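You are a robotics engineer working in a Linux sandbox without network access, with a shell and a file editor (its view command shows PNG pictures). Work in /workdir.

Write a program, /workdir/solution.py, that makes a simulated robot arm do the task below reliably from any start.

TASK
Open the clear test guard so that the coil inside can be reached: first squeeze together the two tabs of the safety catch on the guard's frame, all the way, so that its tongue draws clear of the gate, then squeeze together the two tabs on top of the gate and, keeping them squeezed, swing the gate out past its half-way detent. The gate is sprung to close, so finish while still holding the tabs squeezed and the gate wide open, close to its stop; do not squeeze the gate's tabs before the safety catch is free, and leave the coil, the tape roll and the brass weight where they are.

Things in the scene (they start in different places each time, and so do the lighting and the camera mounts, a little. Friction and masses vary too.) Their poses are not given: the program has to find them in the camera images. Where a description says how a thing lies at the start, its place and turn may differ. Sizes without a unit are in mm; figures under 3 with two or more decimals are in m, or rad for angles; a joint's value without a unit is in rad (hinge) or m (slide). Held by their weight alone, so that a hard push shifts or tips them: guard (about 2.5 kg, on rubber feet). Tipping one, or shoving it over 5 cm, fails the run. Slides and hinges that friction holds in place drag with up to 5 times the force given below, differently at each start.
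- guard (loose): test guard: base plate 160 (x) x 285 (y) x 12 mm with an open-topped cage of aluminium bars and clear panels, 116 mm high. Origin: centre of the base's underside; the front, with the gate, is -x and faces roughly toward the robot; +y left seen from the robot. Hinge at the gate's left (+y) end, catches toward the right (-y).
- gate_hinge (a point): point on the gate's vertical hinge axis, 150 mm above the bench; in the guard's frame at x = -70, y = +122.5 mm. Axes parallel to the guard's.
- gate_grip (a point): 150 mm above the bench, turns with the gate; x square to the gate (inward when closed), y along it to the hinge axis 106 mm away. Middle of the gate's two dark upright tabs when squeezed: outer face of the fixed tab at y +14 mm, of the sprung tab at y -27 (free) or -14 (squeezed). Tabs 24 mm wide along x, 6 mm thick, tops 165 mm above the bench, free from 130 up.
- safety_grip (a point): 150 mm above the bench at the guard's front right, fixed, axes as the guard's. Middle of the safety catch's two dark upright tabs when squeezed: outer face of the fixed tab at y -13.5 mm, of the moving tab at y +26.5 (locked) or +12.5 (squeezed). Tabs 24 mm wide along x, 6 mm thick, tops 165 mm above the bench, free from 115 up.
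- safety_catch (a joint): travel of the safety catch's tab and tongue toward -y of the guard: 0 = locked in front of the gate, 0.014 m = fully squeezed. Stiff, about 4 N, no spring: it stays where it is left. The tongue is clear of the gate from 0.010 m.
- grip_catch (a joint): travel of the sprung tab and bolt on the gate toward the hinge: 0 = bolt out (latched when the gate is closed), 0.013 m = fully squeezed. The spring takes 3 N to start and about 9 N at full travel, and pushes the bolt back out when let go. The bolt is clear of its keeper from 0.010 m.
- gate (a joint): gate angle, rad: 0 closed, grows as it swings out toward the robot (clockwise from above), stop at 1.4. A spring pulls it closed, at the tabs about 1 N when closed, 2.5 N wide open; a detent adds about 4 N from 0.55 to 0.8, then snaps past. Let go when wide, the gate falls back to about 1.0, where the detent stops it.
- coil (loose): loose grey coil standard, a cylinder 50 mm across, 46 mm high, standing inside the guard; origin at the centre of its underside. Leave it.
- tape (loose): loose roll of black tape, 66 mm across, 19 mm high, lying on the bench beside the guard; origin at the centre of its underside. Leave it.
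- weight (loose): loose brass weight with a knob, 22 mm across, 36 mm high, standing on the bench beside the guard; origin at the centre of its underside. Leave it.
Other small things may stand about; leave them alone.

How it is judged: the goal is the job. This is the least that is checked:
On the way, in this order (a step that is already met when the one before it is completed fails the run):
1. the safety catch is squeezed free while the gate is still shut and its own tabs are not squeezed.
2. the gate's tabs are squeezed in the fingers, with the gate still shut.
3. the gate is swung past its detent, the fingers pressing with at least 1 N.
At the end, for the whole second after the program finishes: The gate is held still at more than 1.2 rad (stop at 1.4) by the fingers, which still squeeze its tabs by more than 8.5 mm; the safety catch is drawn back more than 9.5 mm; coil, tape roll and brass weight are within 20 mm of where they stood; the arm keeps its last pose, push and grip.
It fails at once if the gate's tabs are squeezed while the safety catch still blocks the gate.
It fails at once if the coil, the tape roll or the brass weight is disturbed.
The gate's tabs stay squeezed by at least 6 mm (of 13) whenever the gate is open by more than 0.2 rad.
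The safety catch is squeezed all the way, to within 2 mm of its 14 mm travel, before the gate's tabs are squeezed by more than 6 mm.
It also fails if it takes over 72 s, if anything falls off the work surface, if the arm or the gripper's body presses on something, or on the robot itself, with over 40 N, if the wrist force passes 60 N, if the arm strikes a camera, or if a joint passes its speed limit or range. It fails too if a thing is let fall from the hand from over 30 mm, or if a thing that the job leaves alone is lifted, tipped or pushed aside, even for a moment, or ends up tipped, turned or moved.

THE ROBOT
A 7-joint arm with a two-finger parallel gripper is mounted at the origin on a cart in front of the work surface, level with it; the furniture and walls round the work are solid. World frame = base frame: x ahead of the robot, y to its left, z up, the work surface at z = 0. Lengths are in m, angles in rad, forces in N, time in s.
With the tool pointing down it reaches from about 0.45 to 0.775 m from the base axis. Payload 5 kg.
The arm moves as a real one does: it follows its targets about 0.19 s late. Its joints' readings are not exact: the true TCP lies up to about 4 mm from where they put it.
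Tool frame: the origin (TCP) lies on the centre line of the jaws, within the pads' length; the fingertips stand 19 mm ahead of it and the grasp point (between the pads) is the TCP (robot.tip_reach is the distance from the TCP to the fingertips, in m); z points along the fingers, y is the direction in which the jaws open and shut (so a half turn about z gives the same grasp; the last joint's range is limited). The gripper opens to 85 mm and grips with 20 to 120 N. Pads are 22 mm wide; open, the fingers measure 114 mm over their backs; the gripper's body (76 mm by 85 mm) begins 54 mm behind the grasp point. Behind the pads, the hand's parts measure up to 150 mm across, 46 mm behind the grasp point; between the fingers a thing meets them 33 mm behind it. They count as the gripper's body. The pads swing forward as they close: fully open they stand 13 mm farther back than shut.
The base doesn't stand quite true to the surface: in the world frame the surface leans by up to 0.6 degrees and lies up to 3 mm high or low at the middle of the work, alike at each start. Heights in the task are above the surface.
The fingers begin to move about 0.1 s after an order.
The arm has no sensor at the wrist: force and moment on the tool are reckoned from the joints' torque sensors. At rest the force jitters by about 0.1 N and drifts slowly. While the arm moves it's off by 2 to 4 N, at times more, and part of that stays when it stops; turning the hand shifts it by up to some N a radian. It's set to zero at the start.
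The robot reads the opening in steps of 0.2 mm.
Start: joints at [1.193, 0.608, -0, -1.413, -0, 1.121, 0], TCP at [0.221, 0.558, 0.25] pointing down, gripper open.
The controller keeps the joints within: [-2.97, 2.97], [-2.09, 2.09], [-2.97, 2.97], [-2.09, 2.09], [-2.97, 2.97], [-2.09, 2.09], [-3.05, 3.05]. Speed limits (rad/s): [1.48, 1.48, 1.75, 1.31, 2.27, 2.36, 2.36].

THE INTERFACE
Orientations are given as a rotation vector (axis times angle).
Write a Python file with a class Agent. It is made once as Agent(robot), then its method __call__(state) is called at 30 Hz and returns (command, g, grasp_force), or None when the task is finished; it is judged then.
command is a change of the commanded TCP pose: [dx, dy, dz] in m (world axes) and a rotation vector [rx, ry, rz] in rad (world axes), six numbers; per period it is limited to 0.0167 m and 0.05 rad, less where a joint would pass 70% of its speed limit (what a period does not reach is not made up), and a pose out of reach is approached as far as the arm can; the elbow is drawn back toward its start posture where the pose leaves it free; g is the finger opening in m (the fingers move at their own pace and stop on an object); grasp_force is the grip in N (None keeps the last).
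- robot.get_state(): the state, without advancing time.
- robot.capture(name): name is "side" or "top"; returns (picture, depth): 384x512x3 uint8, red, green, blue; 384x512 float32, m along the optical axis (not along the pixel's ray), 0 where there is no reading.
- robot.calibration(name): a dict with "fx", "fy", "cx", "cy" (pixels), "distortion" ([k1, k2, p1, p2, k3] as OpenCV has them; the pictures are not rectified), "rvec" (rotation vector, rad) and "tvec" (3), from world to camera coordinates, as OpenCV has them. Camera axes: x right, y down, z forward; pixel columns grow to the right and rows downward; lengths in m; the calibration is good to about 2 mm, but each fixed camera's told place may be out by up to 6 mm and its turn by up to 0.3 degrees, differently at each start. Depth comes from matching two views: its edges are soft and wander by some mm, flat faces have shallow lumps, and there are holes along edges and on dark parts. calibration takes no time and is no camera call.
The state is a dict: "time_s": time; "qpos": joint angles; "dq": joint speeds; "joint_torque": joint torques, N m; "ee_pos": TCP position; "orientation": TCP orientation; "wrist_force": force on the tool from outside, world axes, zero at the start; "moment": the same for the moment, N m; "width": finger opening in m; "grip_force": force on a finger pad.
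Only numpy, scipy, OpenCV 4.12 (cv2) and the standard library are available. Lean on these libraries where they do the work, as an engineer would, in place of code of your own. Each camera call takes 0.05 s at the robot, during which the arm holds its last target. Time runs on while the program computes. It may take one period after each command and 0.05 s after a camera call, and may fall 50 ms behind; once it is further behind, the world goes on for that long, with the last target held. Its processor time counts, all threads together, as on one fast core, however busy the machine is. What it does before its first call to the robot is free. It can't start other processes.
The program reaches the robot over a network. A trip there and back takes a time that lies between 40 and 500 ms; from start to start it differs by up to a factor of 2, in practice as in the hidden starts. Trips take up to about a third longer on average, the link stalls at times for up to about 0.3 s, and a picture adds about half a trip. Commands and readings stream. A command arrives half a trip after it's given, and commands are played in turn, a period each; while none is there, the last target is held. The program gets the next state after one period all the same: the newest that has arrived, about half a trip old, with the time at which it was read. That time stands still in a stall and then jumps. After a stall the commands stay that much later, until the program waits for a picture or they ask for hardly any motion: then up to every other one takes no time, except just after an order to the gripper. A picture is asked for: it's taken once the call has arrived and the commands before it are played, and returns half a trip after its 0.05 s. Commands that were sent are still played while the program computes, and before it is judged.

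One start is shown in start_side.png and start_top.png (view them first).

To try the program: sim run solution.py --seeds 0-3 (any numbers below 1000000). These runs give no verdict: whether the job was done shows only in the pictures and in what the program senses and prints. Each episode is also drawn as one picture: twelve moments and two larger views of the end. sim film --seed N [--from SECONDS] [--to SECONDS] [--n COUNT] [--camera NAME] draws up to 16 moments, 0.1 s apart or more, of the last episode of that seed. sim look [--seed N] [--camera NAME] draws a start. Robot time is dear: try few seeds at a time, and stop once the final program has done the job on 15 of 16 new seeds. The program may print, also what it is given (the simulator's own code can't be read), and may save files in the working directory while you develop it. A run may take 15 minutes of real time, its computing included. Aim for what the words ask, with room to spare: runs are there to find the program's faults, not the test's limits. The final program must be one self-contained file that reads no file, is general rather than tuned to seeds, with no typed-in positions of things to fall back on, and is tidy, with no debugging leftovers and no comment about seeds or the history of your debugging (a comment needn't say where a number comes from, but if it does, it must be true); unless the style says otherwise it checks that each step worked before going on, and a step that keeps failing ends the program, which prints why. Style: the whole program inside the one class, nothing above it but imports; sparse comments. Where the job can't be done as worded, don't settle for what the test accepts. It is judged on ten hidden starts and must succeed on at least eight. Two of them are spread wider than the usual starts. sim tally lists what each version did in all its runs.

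View /workdir/start_side.png

View /workdir/start_top.png

```bash
cd /workdir; ls -la; sim --help; sim run --help; sim look --help; sim film --help; python3 -c "import numpy, scipy, cv2; print(numpy.__version__, scipy.__version__, cv2.__version__)"; nproc; python3 -c "import matplotlib"
```

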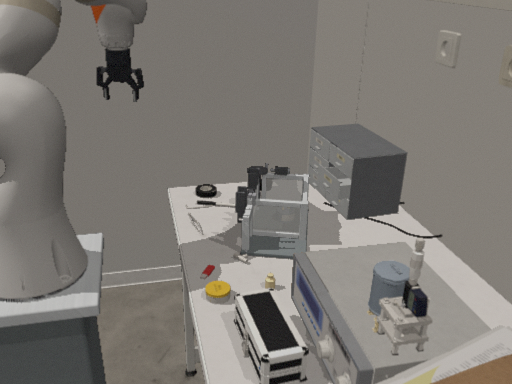

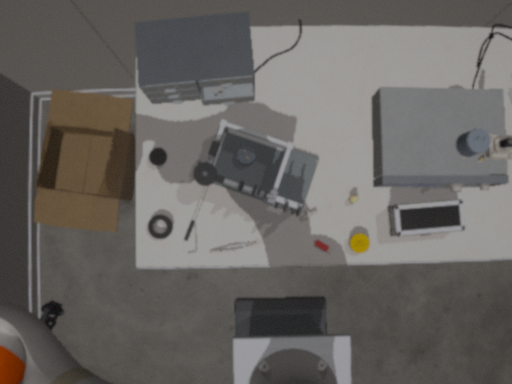

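```text
total 540
drwxr-xr-x  3 agent agent   4096 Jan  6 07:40 .
drwxr-xr-x 23 root  root    4096 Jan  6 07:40 ..
drwxr-xr-x  2 agent agent   4096 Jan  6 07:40 pics
-rw-r--r--  1 agent agent 278829 Jan  1  1970 start_side.png
-rw-r--r--  1 agent agent 257014 Jan  1  1970 start_top.png
usage: sim [-h] {run,look,film,tally} ...

positional arguments:
  {run,look,film,tally}

options:
  -h, --help            show this help message and exit
usage: sim run [-h] [--seeds SEEDS] [--film] program

positional arguments:
  program

options:
  -h, --help     show this help message and exit
  --seeds SEEDS
  --film
usage: sim look [-h] [--seed SEED] [--camera CAMERA]

options:
  -h, --help       show this help message and exit
  --seed SEED
  --camera CAMERA
usage: sim film [-h] [--seed SEED] [--from START] [--to STOP] [--n N]
                [--camera CAMERA]

options:
  -h, --help       show this help message and exit
  --seed SEED
  --from START
  --to STOP
  --n N
  --camera CAMERA
2.3.5 1.16.1 4.12.0
4
Traceback (most recent call last):
  File "<string>", line 1, in <module>
    import matplotlib
ModuleNotFoundError: No module named 'matplotlib'
```

```bash
cd /workdir; mkdir -p data; cat > probe.py <<'E'
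import numpy as np, pickle, time, os
class Agent:
    def __init__(s, robot):
        s.r=robot
        d={'st':robot.get_state()}
        for n in('top','side'):
            d[n]=[robot.capture(n) for _ in range(3)]
            d[n+'_cal']=robot.calibration(n)
        print(d['st'],d['top_cal'],d['side_cal'],robot.get_state()['time_s'], [a for a in dir(robot) if a[0]!='_'])
        pickle.dump(d,open('data/p_%d.pkl'%(time.time()*1000),'wb'))
    def __call__(s,st):
        return None
E
time sim run probe.py --seeds 0-7; ls -la data pics
```

```text
seed 0: ran (3.78 s)
  peaks (forces smoothed over 0.04 s; joint_speed as a share of its limit): {'wrist_N': 0.02, 'joint_speed': 0.0}
  printed:
    {'time_s': 0.0, 'qpos': array([ 1.19299124e+00,  6.07795276e-01,  1.68165997e-05, -1.41319634e+00,
           -3.35603054e-08,  1.12057756e+00,  1.65660309e-05]), 'dq': array([-0.00212391, -0.00103555, -0.00188604, -0.00018862,  0.00101529,
            0.00338235,  0.00042837]), 'joint_torque': array([ 3.80566548e-01, -5.82476403e+01, -2.48002999e-01,  2.38482732e+01,
           -6.19140415e-01,  1.48302946e-02,  1.49374947e-02]), 'ee_pos': array([0.22131867, 0.55768584, 0.25032525]), 'orientation': array([-2.59905367e+00, -1.76476395e+00, -2.20635865e-05]), 'wrist_force': array([0., 0., 0.]), 'moment': array([-0.00164018, -0.00106093, -0.00246709]), 'grip_force': 0.0, 'width': 0.085355} {'fx': 535.4431835400522, 'fy': 535.4431835400522, 'cx': 251.5099687746952, 'cy': 190.72339239119188, 'distortion': array([-0.15659407,  0.        ,  0.        ,  0.        ,  0.        ]), 'rvec': array([ 2.18088133, -2.17486635,  0.09719307]), 'tvec': array([0.09672086, 0.55062934, 1.37665731])} {'fx': 504.6978526815079, 'fy': 504.6978526815079, 'cx': 249.5298463500245, 'cy': 197.43601002529417, 'distortion': array([-0.01431874,  0.        ,  0.        ,  0.        ,  0.        ]), 'rvec': array([ 1.9829405 , -0.26394066,  0.14980877]), 'tvec': array([-0.48821745,  0.19136586,  1.17312324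])} 2.35 ['Unreachable', 'calibration', 'capture', 'get_state', 'tip_reach']
seed 1: ran (4.41 s)
  peaks (forces smoothed over 0.04 s; joint_speed as a share of its limit): {'wrist_N': 0.03, 'joint_speed': 0.0}
  printed:
    {'time_s': 0.0, 'qpos': array([ 1.19300186e+00,  6.07805010e-01,  2.00538482e-06, -1.41320691e+00,
            2.96659717e-06,  1.12060565e+00, -4.42614016e-06]), 'dq': array([-0.00179836, -0.00020876,  0.00236146,  0.00173735,  0.00129475,
            0.00169246,  0.00106619]), 'joint_torque': array([ 3.82751345e-01, -5.82313833e+01, -2.40187683e-01,  2.38676253e+01,
           -6.04658916e-01,  2.10741085e-02,  1.46829544e-02]), 'ee_pos': array([0.22131462, 0.55767266, 0.2503156 ]), 'orientation': array([ 2.59904615e+00,  1.76479330e+00, -3.57487728e-05]), 'wrist_force': array([0., 0., 0.]), 'moment': array([ 0.00243455, -0.00557015,  0.00164798]), 'grip_force': 0.0, 'width': 0.085355} {'fx': 535.4431835400522, 'fy': 535.4431835400522, 'cx': 251.5099687746952, 'cy': 190.72339239119188, 'distortion': array([-0.15659407,  0.        ,  0.        ,  0.        ,  0.        ]), 'rvec': array([ 2.17168642, -2.21367548,  0.07574185]), 'tvec': array([0.09022284, 0.51421856, 1.38573759])} {'fx': 504.6978526815079, 'fy': 504.6978526815079, 'cx': 249.5298463500245, 'cy': 197.43601002529417, 'distortion': array([-0.01431874,  0.        ,  0.        ,  0.        ,  0.        ]), 'rvec': array([ 2.01965755, -0.24537275,  0.14809745]), 'tvec': array([-0.49609439,  0.16789413,  1.18551345])} 2.9583 ['Unreachable', 'calibration', 'capture', 'get_state', 'tip_reach']
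seed 2: ran (5.34 s)
  peaks (forces smoothed over 0.04 s; joint_speed as a share of its limit): {'wrist_N': 0.03, 'joint_speed': 0.0}
  printed:
    {'time_s': 0.0, 'qpos': array([ 1.19301616e+00,  6.07805373e-01,  8.83605327e-06, -1.41319733e+00,
           -8.58823945e-06,  1.12061417e+00,  2.65177985e-06]), 'dq': array([ 0.00149019,  0.00067951,  0.00129192, -0.00181166,  0.00101992,
            0.0005565 ,  0.000378  ]), 'joint_torque': array([ 3.80273266e-01, -5.82463054e+01, -2.64485004e-01,  2.38480959e+01,
           -6.14686646e-01,  1.59336317e-02, -2.64698426e-03]), 'ee_pos': array([0.22130654, 0.55767793, 0.25031883]), 'orientation': array([ 2.59902627e+00,  1.76481370e+00, -2.91044118e-05]), 'wrist_force': array([0., 0., 0.]), 'moment': array([ 0.00061313,  0.00319876, -0.00174216]), 'grip_force': 0.0, 'width': 0.085355} {'fx': 535.4431835400522, 'fy': 535.4431835400522, 'cx': 251.5099687746952, 'cy': 190.72339239119188, 'distortion': array([-0.15659407,  0.        ,  0.        ,  0.        ,  0.        ]), 'rvec': array([ 2.14425035, -2.20858135,  0.08790117]), 'tvec': array([0.10185908, 0.53170749, 1.40318977])} {'fx': 504.6978526815079, 'fy': 504.6978526815079, 'cx': 249.5298463500245, 'cy': 197.43601002529417, 'distortion': array([-0.01431874,  0.        ,  0.        ,  0.        ,  0.        ]), 'rvec': array([ 1.98083952, -0.24807265,  0.1480001 ]), 'tvec': array([-0.50168157,  0.21036778,  1.17929243])} 3.8417 ['Unreachable', 'calibration', 'capture', 'get_state', 'tip_reach']
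seed 3: ran (3.77 s)
  peaks (forces smoothed over 0.04 s; joint_speed as a share of its limit): {'wrist_N': 0.02, 'joint_speed': 0.0}
  printed:
    {'time_s': 0.0, 'qpos': array([ 1.19300586e+00,  6.07803462e-01, -1.77162736e-06, -1.41319854e+00,
            1.72606478e-05,  1.12060005e+00,  6.00072204e-06]), 'dq': array([ 3.28097722e-04,  1.11889297e-03, -4.81606697e-04, -1.29330545e-03,
           -5.86779559e-05, -1.35202335e-03,  8.76774304e-05]), 'joint_torque': array([ 3.96778324e-01, -5.82393631e+01, -2.55997421e-01,  2.38332492e+01,
           -6.15109297e-01,  2.53695828e-02,  1.80758527e-02]), 'ee_pos': array([0.22131303, 0.55767925, 0.25031954]), 'orientation': array([-2.59906344e+00, -1.76477514e+00,  2.50361462e-05]), 'wrist_force': array([0., 0., 0.]), 'moment': array([-0.0016203 , -0.00225251, -0.00344448]), 'grip_force': 0.0, 'width': 0.085355} {'fx': 535.4431835400522, 'fy': 535.4431835400522, 'cx': 251.5099687746952, 'cy': 190.72339239119188, 'distortion': array([-0.15659407,  0.        ,  0.        ,  0.        ,  0.        ]), 'rvec': array([ 2.17071186, -2.19819814,  0.07409216]), 'tvec': array([0.09185824, 0.52846951, 1.40456653])} {'fx': 504.6978526815079, 'fy': 504.6978526815079, 'cx': 249.5298463500245, 'cy': 197.43601002529417, 'distortion': array([-0.01431874,  0.        ,  0.        ,  0.        ,  0.        ]), 'rvec': array([ 2.00464143, -0.22003154,  0.18720055]), 'tvec': array([-0.50513514,  0.16184888,  1.18102876])} 2.3167 ['Unreachable', 'calibration', 'capture', 'get_state', 'tip_reach']
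seed 4: ran (4.43 s)
  peaks (forces smoothed over 0.04 s; joint_speed as a share of its limit): {'wrist_N': 0.03, 'joint_speed': 0.0}
  printed:
    {'time_s': 0.0, 'qpos': array([ 1.19300436e+00,  6.07805457e-01,  5.83700849e-06, -1.41319002e+00,
            5.18202639e-06,  1.12059933e+00, -1.70463386e-05]), 'dq': array([-5.41300681e-04, -1.10216268e-03, -1.06433287e-03,  3.36439696e-04,
            7.95174871e-04, -4.43388491e-04,  8.19051194e-05]), 'joint_torque': array([ 3.86107360e-01, -5.82594622e+01, -2.61938244e-01,  2.38510772e+01,
           -6.22504793e-01,  3.73355966e-02, -6.58523222e-03]), 'ee_pos': array([0.22131419, 0.55768294, 0.25032141]), 'orientation': array([-2.59903537e+00, -1.76481884e+00,  9.85850317e-06]), 'wrist_force': array([0., 0., 0.]), 'moment': array([ 0.00639784, -0.00459519,  0.00687055]), 'grip_force': 0.0, 'width': 0.085355} {'fx': 535.4431835400522, 'fy': 535.4431835400522, 'cx': 251.5099687746952, 'cy': 190.72339239119188, 'distortion': array([-0.15659407,  0.        ,  0.        ,  0.        ,  0.        ]), 'rvec': array([ 2.14350894, -2.21469006,  0.10580225]), 'tvec': array([0.09381853, 0.55176592, 1.36806254])} {'fx': 504.6978526815079, 'fy': 504.6978526815079, 'cx': 249.5298463500245, 'cy': 197.43601002529417, 'distortion': array([-0.01431874,  0.        ,  0.        ,  0.        ,  0.        ]), 'rvec': array([ 2.00076184, -0.22949356,  0.183454  ]), 'tvec': array([-0.51042029,  0.18148498,  1.17423979])} 2.9833 ['Unreachable', 'calibration', 'capture', 'get_state', 'tip_reach']
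seed 5: ran (4.34 s)
  peaks (forces smoothed over 0.04 s; joint_speed as a share of its limit): {'wrist_N': 0.03, 'joint_speed': 0.0}
  printed:
    {'time_s': 0.0, 'qpos': array([ 1.19300666e+00,  6.07794195e-01,  3.07545204e-06, -1.41321473e+00,
            7.19955720e-06,  1.12058598e+00, -2.02630476e-05]), 'dq': array([-0.00098958, -0.00208699,  0.00063474, -0.00022332,  0.00092265,
           -0.0028053 , -0.00120887]), 'joint_torque': array([ 3.92888100e-01, -5.82634107e+01, -2.47038477e-01,  2.38257662e+01,
           -6.25438401e-01,  1.18962406e-02,  2.15717167e-02]), 'ee_pos': array([0.22131156, 0.55767725, 0.25031927]), 'orientation': array([-2.59903317e+00, -1.76482184e+00,  1.02072219e-05]), 'wrist_force': array([0., 0., 0.]), 'moment': array([-0.00054069,  0.00144726,  0.00231997]), 'grip_force': 0.0, 'width': 0.085355} {'fx': 535.4431835400522, 'fy': 535.4431835400522, 'cx': 251.5099687746952, 'cy': 190.72339239119188, 'distortion': array([-0.15659407,  0.        ,  0.        ,  0.        ,  0.        ]), 'rvec': array([ 2.15272623, -2.19565145,  0.10745613]), 'tvec': array([0.09299928, 0.53816977, 1.3964713 ])} {'fx': 504.6978526815079, 'fy': 504.6978526815079, 'cx': 249.5298463500245, 'cy': 197.43601002529417, 'distortion': array([-0.01431874,  0.        ,  0.        ,  0.        ,  0.        ]), 'rvec': array([ 1.98711344, -0.22989895,  0.13162095]), 'tvec': array([-0.48643331,  0.19183365,  1.18964988])} 2.8833 ['Unreachable', 'calibration', 'capture', 'get_state', 'tip_reach']
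seed 6: ran (5.77 s)
  peaks (forces smoothed over 0.04 s; joint_speed as a share of its limit): {'wrist_N': 0.03, 'joint_speed': 0.0}
  printed:
    {'time_s': 0.0, 'qpos': array([ 1.19299029e+00,  6.07792451e-01,  2.69184621e-06, -1.41320309e+00,
           -1.21177554e-05,  1.12061234e+00, -1.88740996e-06]), 'dq': array([ 0.00024915, -0.00127645, -0.0007527 ,  0.00050111,  0.00039445,
           -0.00057941,  0.00029274]), 'joint_torque': array([ 3.99894056e-01, -5.82322257e+01, -2.47309206e-01,  2.38511896e+01,
           -6.32621939e-01,  2.42667358e-02,  3.33265773e-03]), 'ee_pos': array([0.22132472, 0.55766998, 0.25032451]), 'orientation': array([ 2.59904779e+00,  1.76478115e+00, -1.15192761e-05]), 'wrist_force': array([0., 0., 0.]), 'moment': array([0.00281469, 0.0010243 , 0.00130547]), 'grip_force': 0.0, 'width': 0.085355} {'fx': 535.4431835400522, 'fy': 535.4431835400522, 'cx': 251.5099687746952, 'cy': 190.72339239119188, 'distortion': array([-0.15659407,  0.        ,  0.        ,  0.        ,  0.        ]), 'rvec': array([ 2.20402406, -2.15218604,  0.08560235]), 'tvec': array([0.0631663 , 0.53032553, 1.40332909])} {'fx': 504.6978526815079, 'fy': 504.6978526815079, 'cx': 249.5298463500245, 'cy': 197.43601002529417, 'distortion': array([-0.01431874,  0.        ,  0.        ,  0.        ,  0.        ]), 'rvec': array([ 1.99894102, -0.23296053,  0.16651431]), 'tvec': array([-0.49530533,  0.1829573 ,  1.19030108])} 4.2583 ['Unreachable', 'calibration', 'capture', 'get_state', 'tip_reach']
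seed 7: ran (5.46 s)
  peaks (forces smoothed over 0.04 s; joint_speed as a share of its limit): {'wrist_N': 0.03, 'joint_speed': 0.0}
  printed:
    {'time_s': 0.0, 'qpos': array([ 1.19299418e+00,  6.07805819e-01,  4.28942088e-07, -1.41321881e+00,
            5.26764167e-06,  1.12058942e+00, -2.44566399e-06]), 'dq': array([ 2.03163571e-04,  8.18925726e-05,  1.78472008e-03, -1.46452292e-03,
            7.61712421e-04,  8.73548616e-04, -7.51791524e-04]), 'joint_torque': array([ 4.13924229e-01, -5.82575780e+01, -2.74347049e-01,  2.38662337e+01,
           -6.23700096e-01, -2.64760067e-03,  1.61323473e-02]), 'ee_pos': array([0.22131883, 0.55766997, 0.25031083]), 'orientation': array([ 2.59905914e+00,  1.76477942e+00, -3.22136598e-05]), 'wrist_force': array([0., 0., 0.]), 'moment': array([-0.00343582,  0.00230092,  0.00623332]), 'grip_force': 0.0, 'width': 0.085355} {'fx': 535.4431835400522, 'fy': 535.4431835400522, 'cx': 251.5099687746952, 'cy': 190.72339239119188, 'distortion': array([-0.15659407,  0.        ,  0.        ,  0.        ,  0.        ]), 'rvec': array([ 2.18265734, -2.21576218,  0.10619101]), 'tvec': array([0.06821419, 0.52501725, 1.38062441])} {'fx': 504.6978526815079, 'fy': 504.6978526815079, 'cx': 249.5298463500245, 'cy': 197.43601002529417, 'distortion': array([-0.01431874,  0.        ,  0.        ,  0.        ,  0.        ]), 'rvec': array([ 1.97719342, -0.21050765,  0.17535023]), 'tvec': array([-0.49535637,  0.17067442,  1.18812896])} 3.9583 ['Unreachable', 'calibration', 'capture', 'get_state', 'tip_reach']
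8 run
data:
total 64552
drwxr-xr-x 2 agent agent    4096 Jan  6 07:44 .
drwxr-xr-x 4 agent agent    4096 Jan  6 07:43 ..
-rw-r--r-- 1 agent agent 8259456 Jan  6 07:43 p_1799221432565.pkl
-rw-r--r-- 1 agent agent 8259456 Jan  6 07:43 p_1799221432812.pkl
-rw-r--r-- 1 agent agent 8259456 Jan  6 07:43 p_1799221433730.pkl
-rw-r--r-- 1 agent agent 8259456 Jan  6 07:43 p_1799221434865.pkl
-rw-r--r-- 1 agent agent 8259456 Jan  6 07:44 p_1799221444270.pkl
-rw-r--r-- 1 agent agent 8259456 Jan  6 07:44 p_1799221444704.pkl
-rw-r--r-- 1 agent agent 8259456 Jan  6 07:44 p_1799221447198.pkl
-rw-r--r-- 1 agent agent 8259456 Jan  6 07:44 p_1799221448598.pkl

pics:
total 8
drwxr-xr-x 2 agent agent 4096 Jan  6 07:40 .
drwxr-xr-x 4 agent agent 4096 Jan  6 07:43 ..

real	0m27.723s
user	0m0.020s
sys	0m0.008s
```

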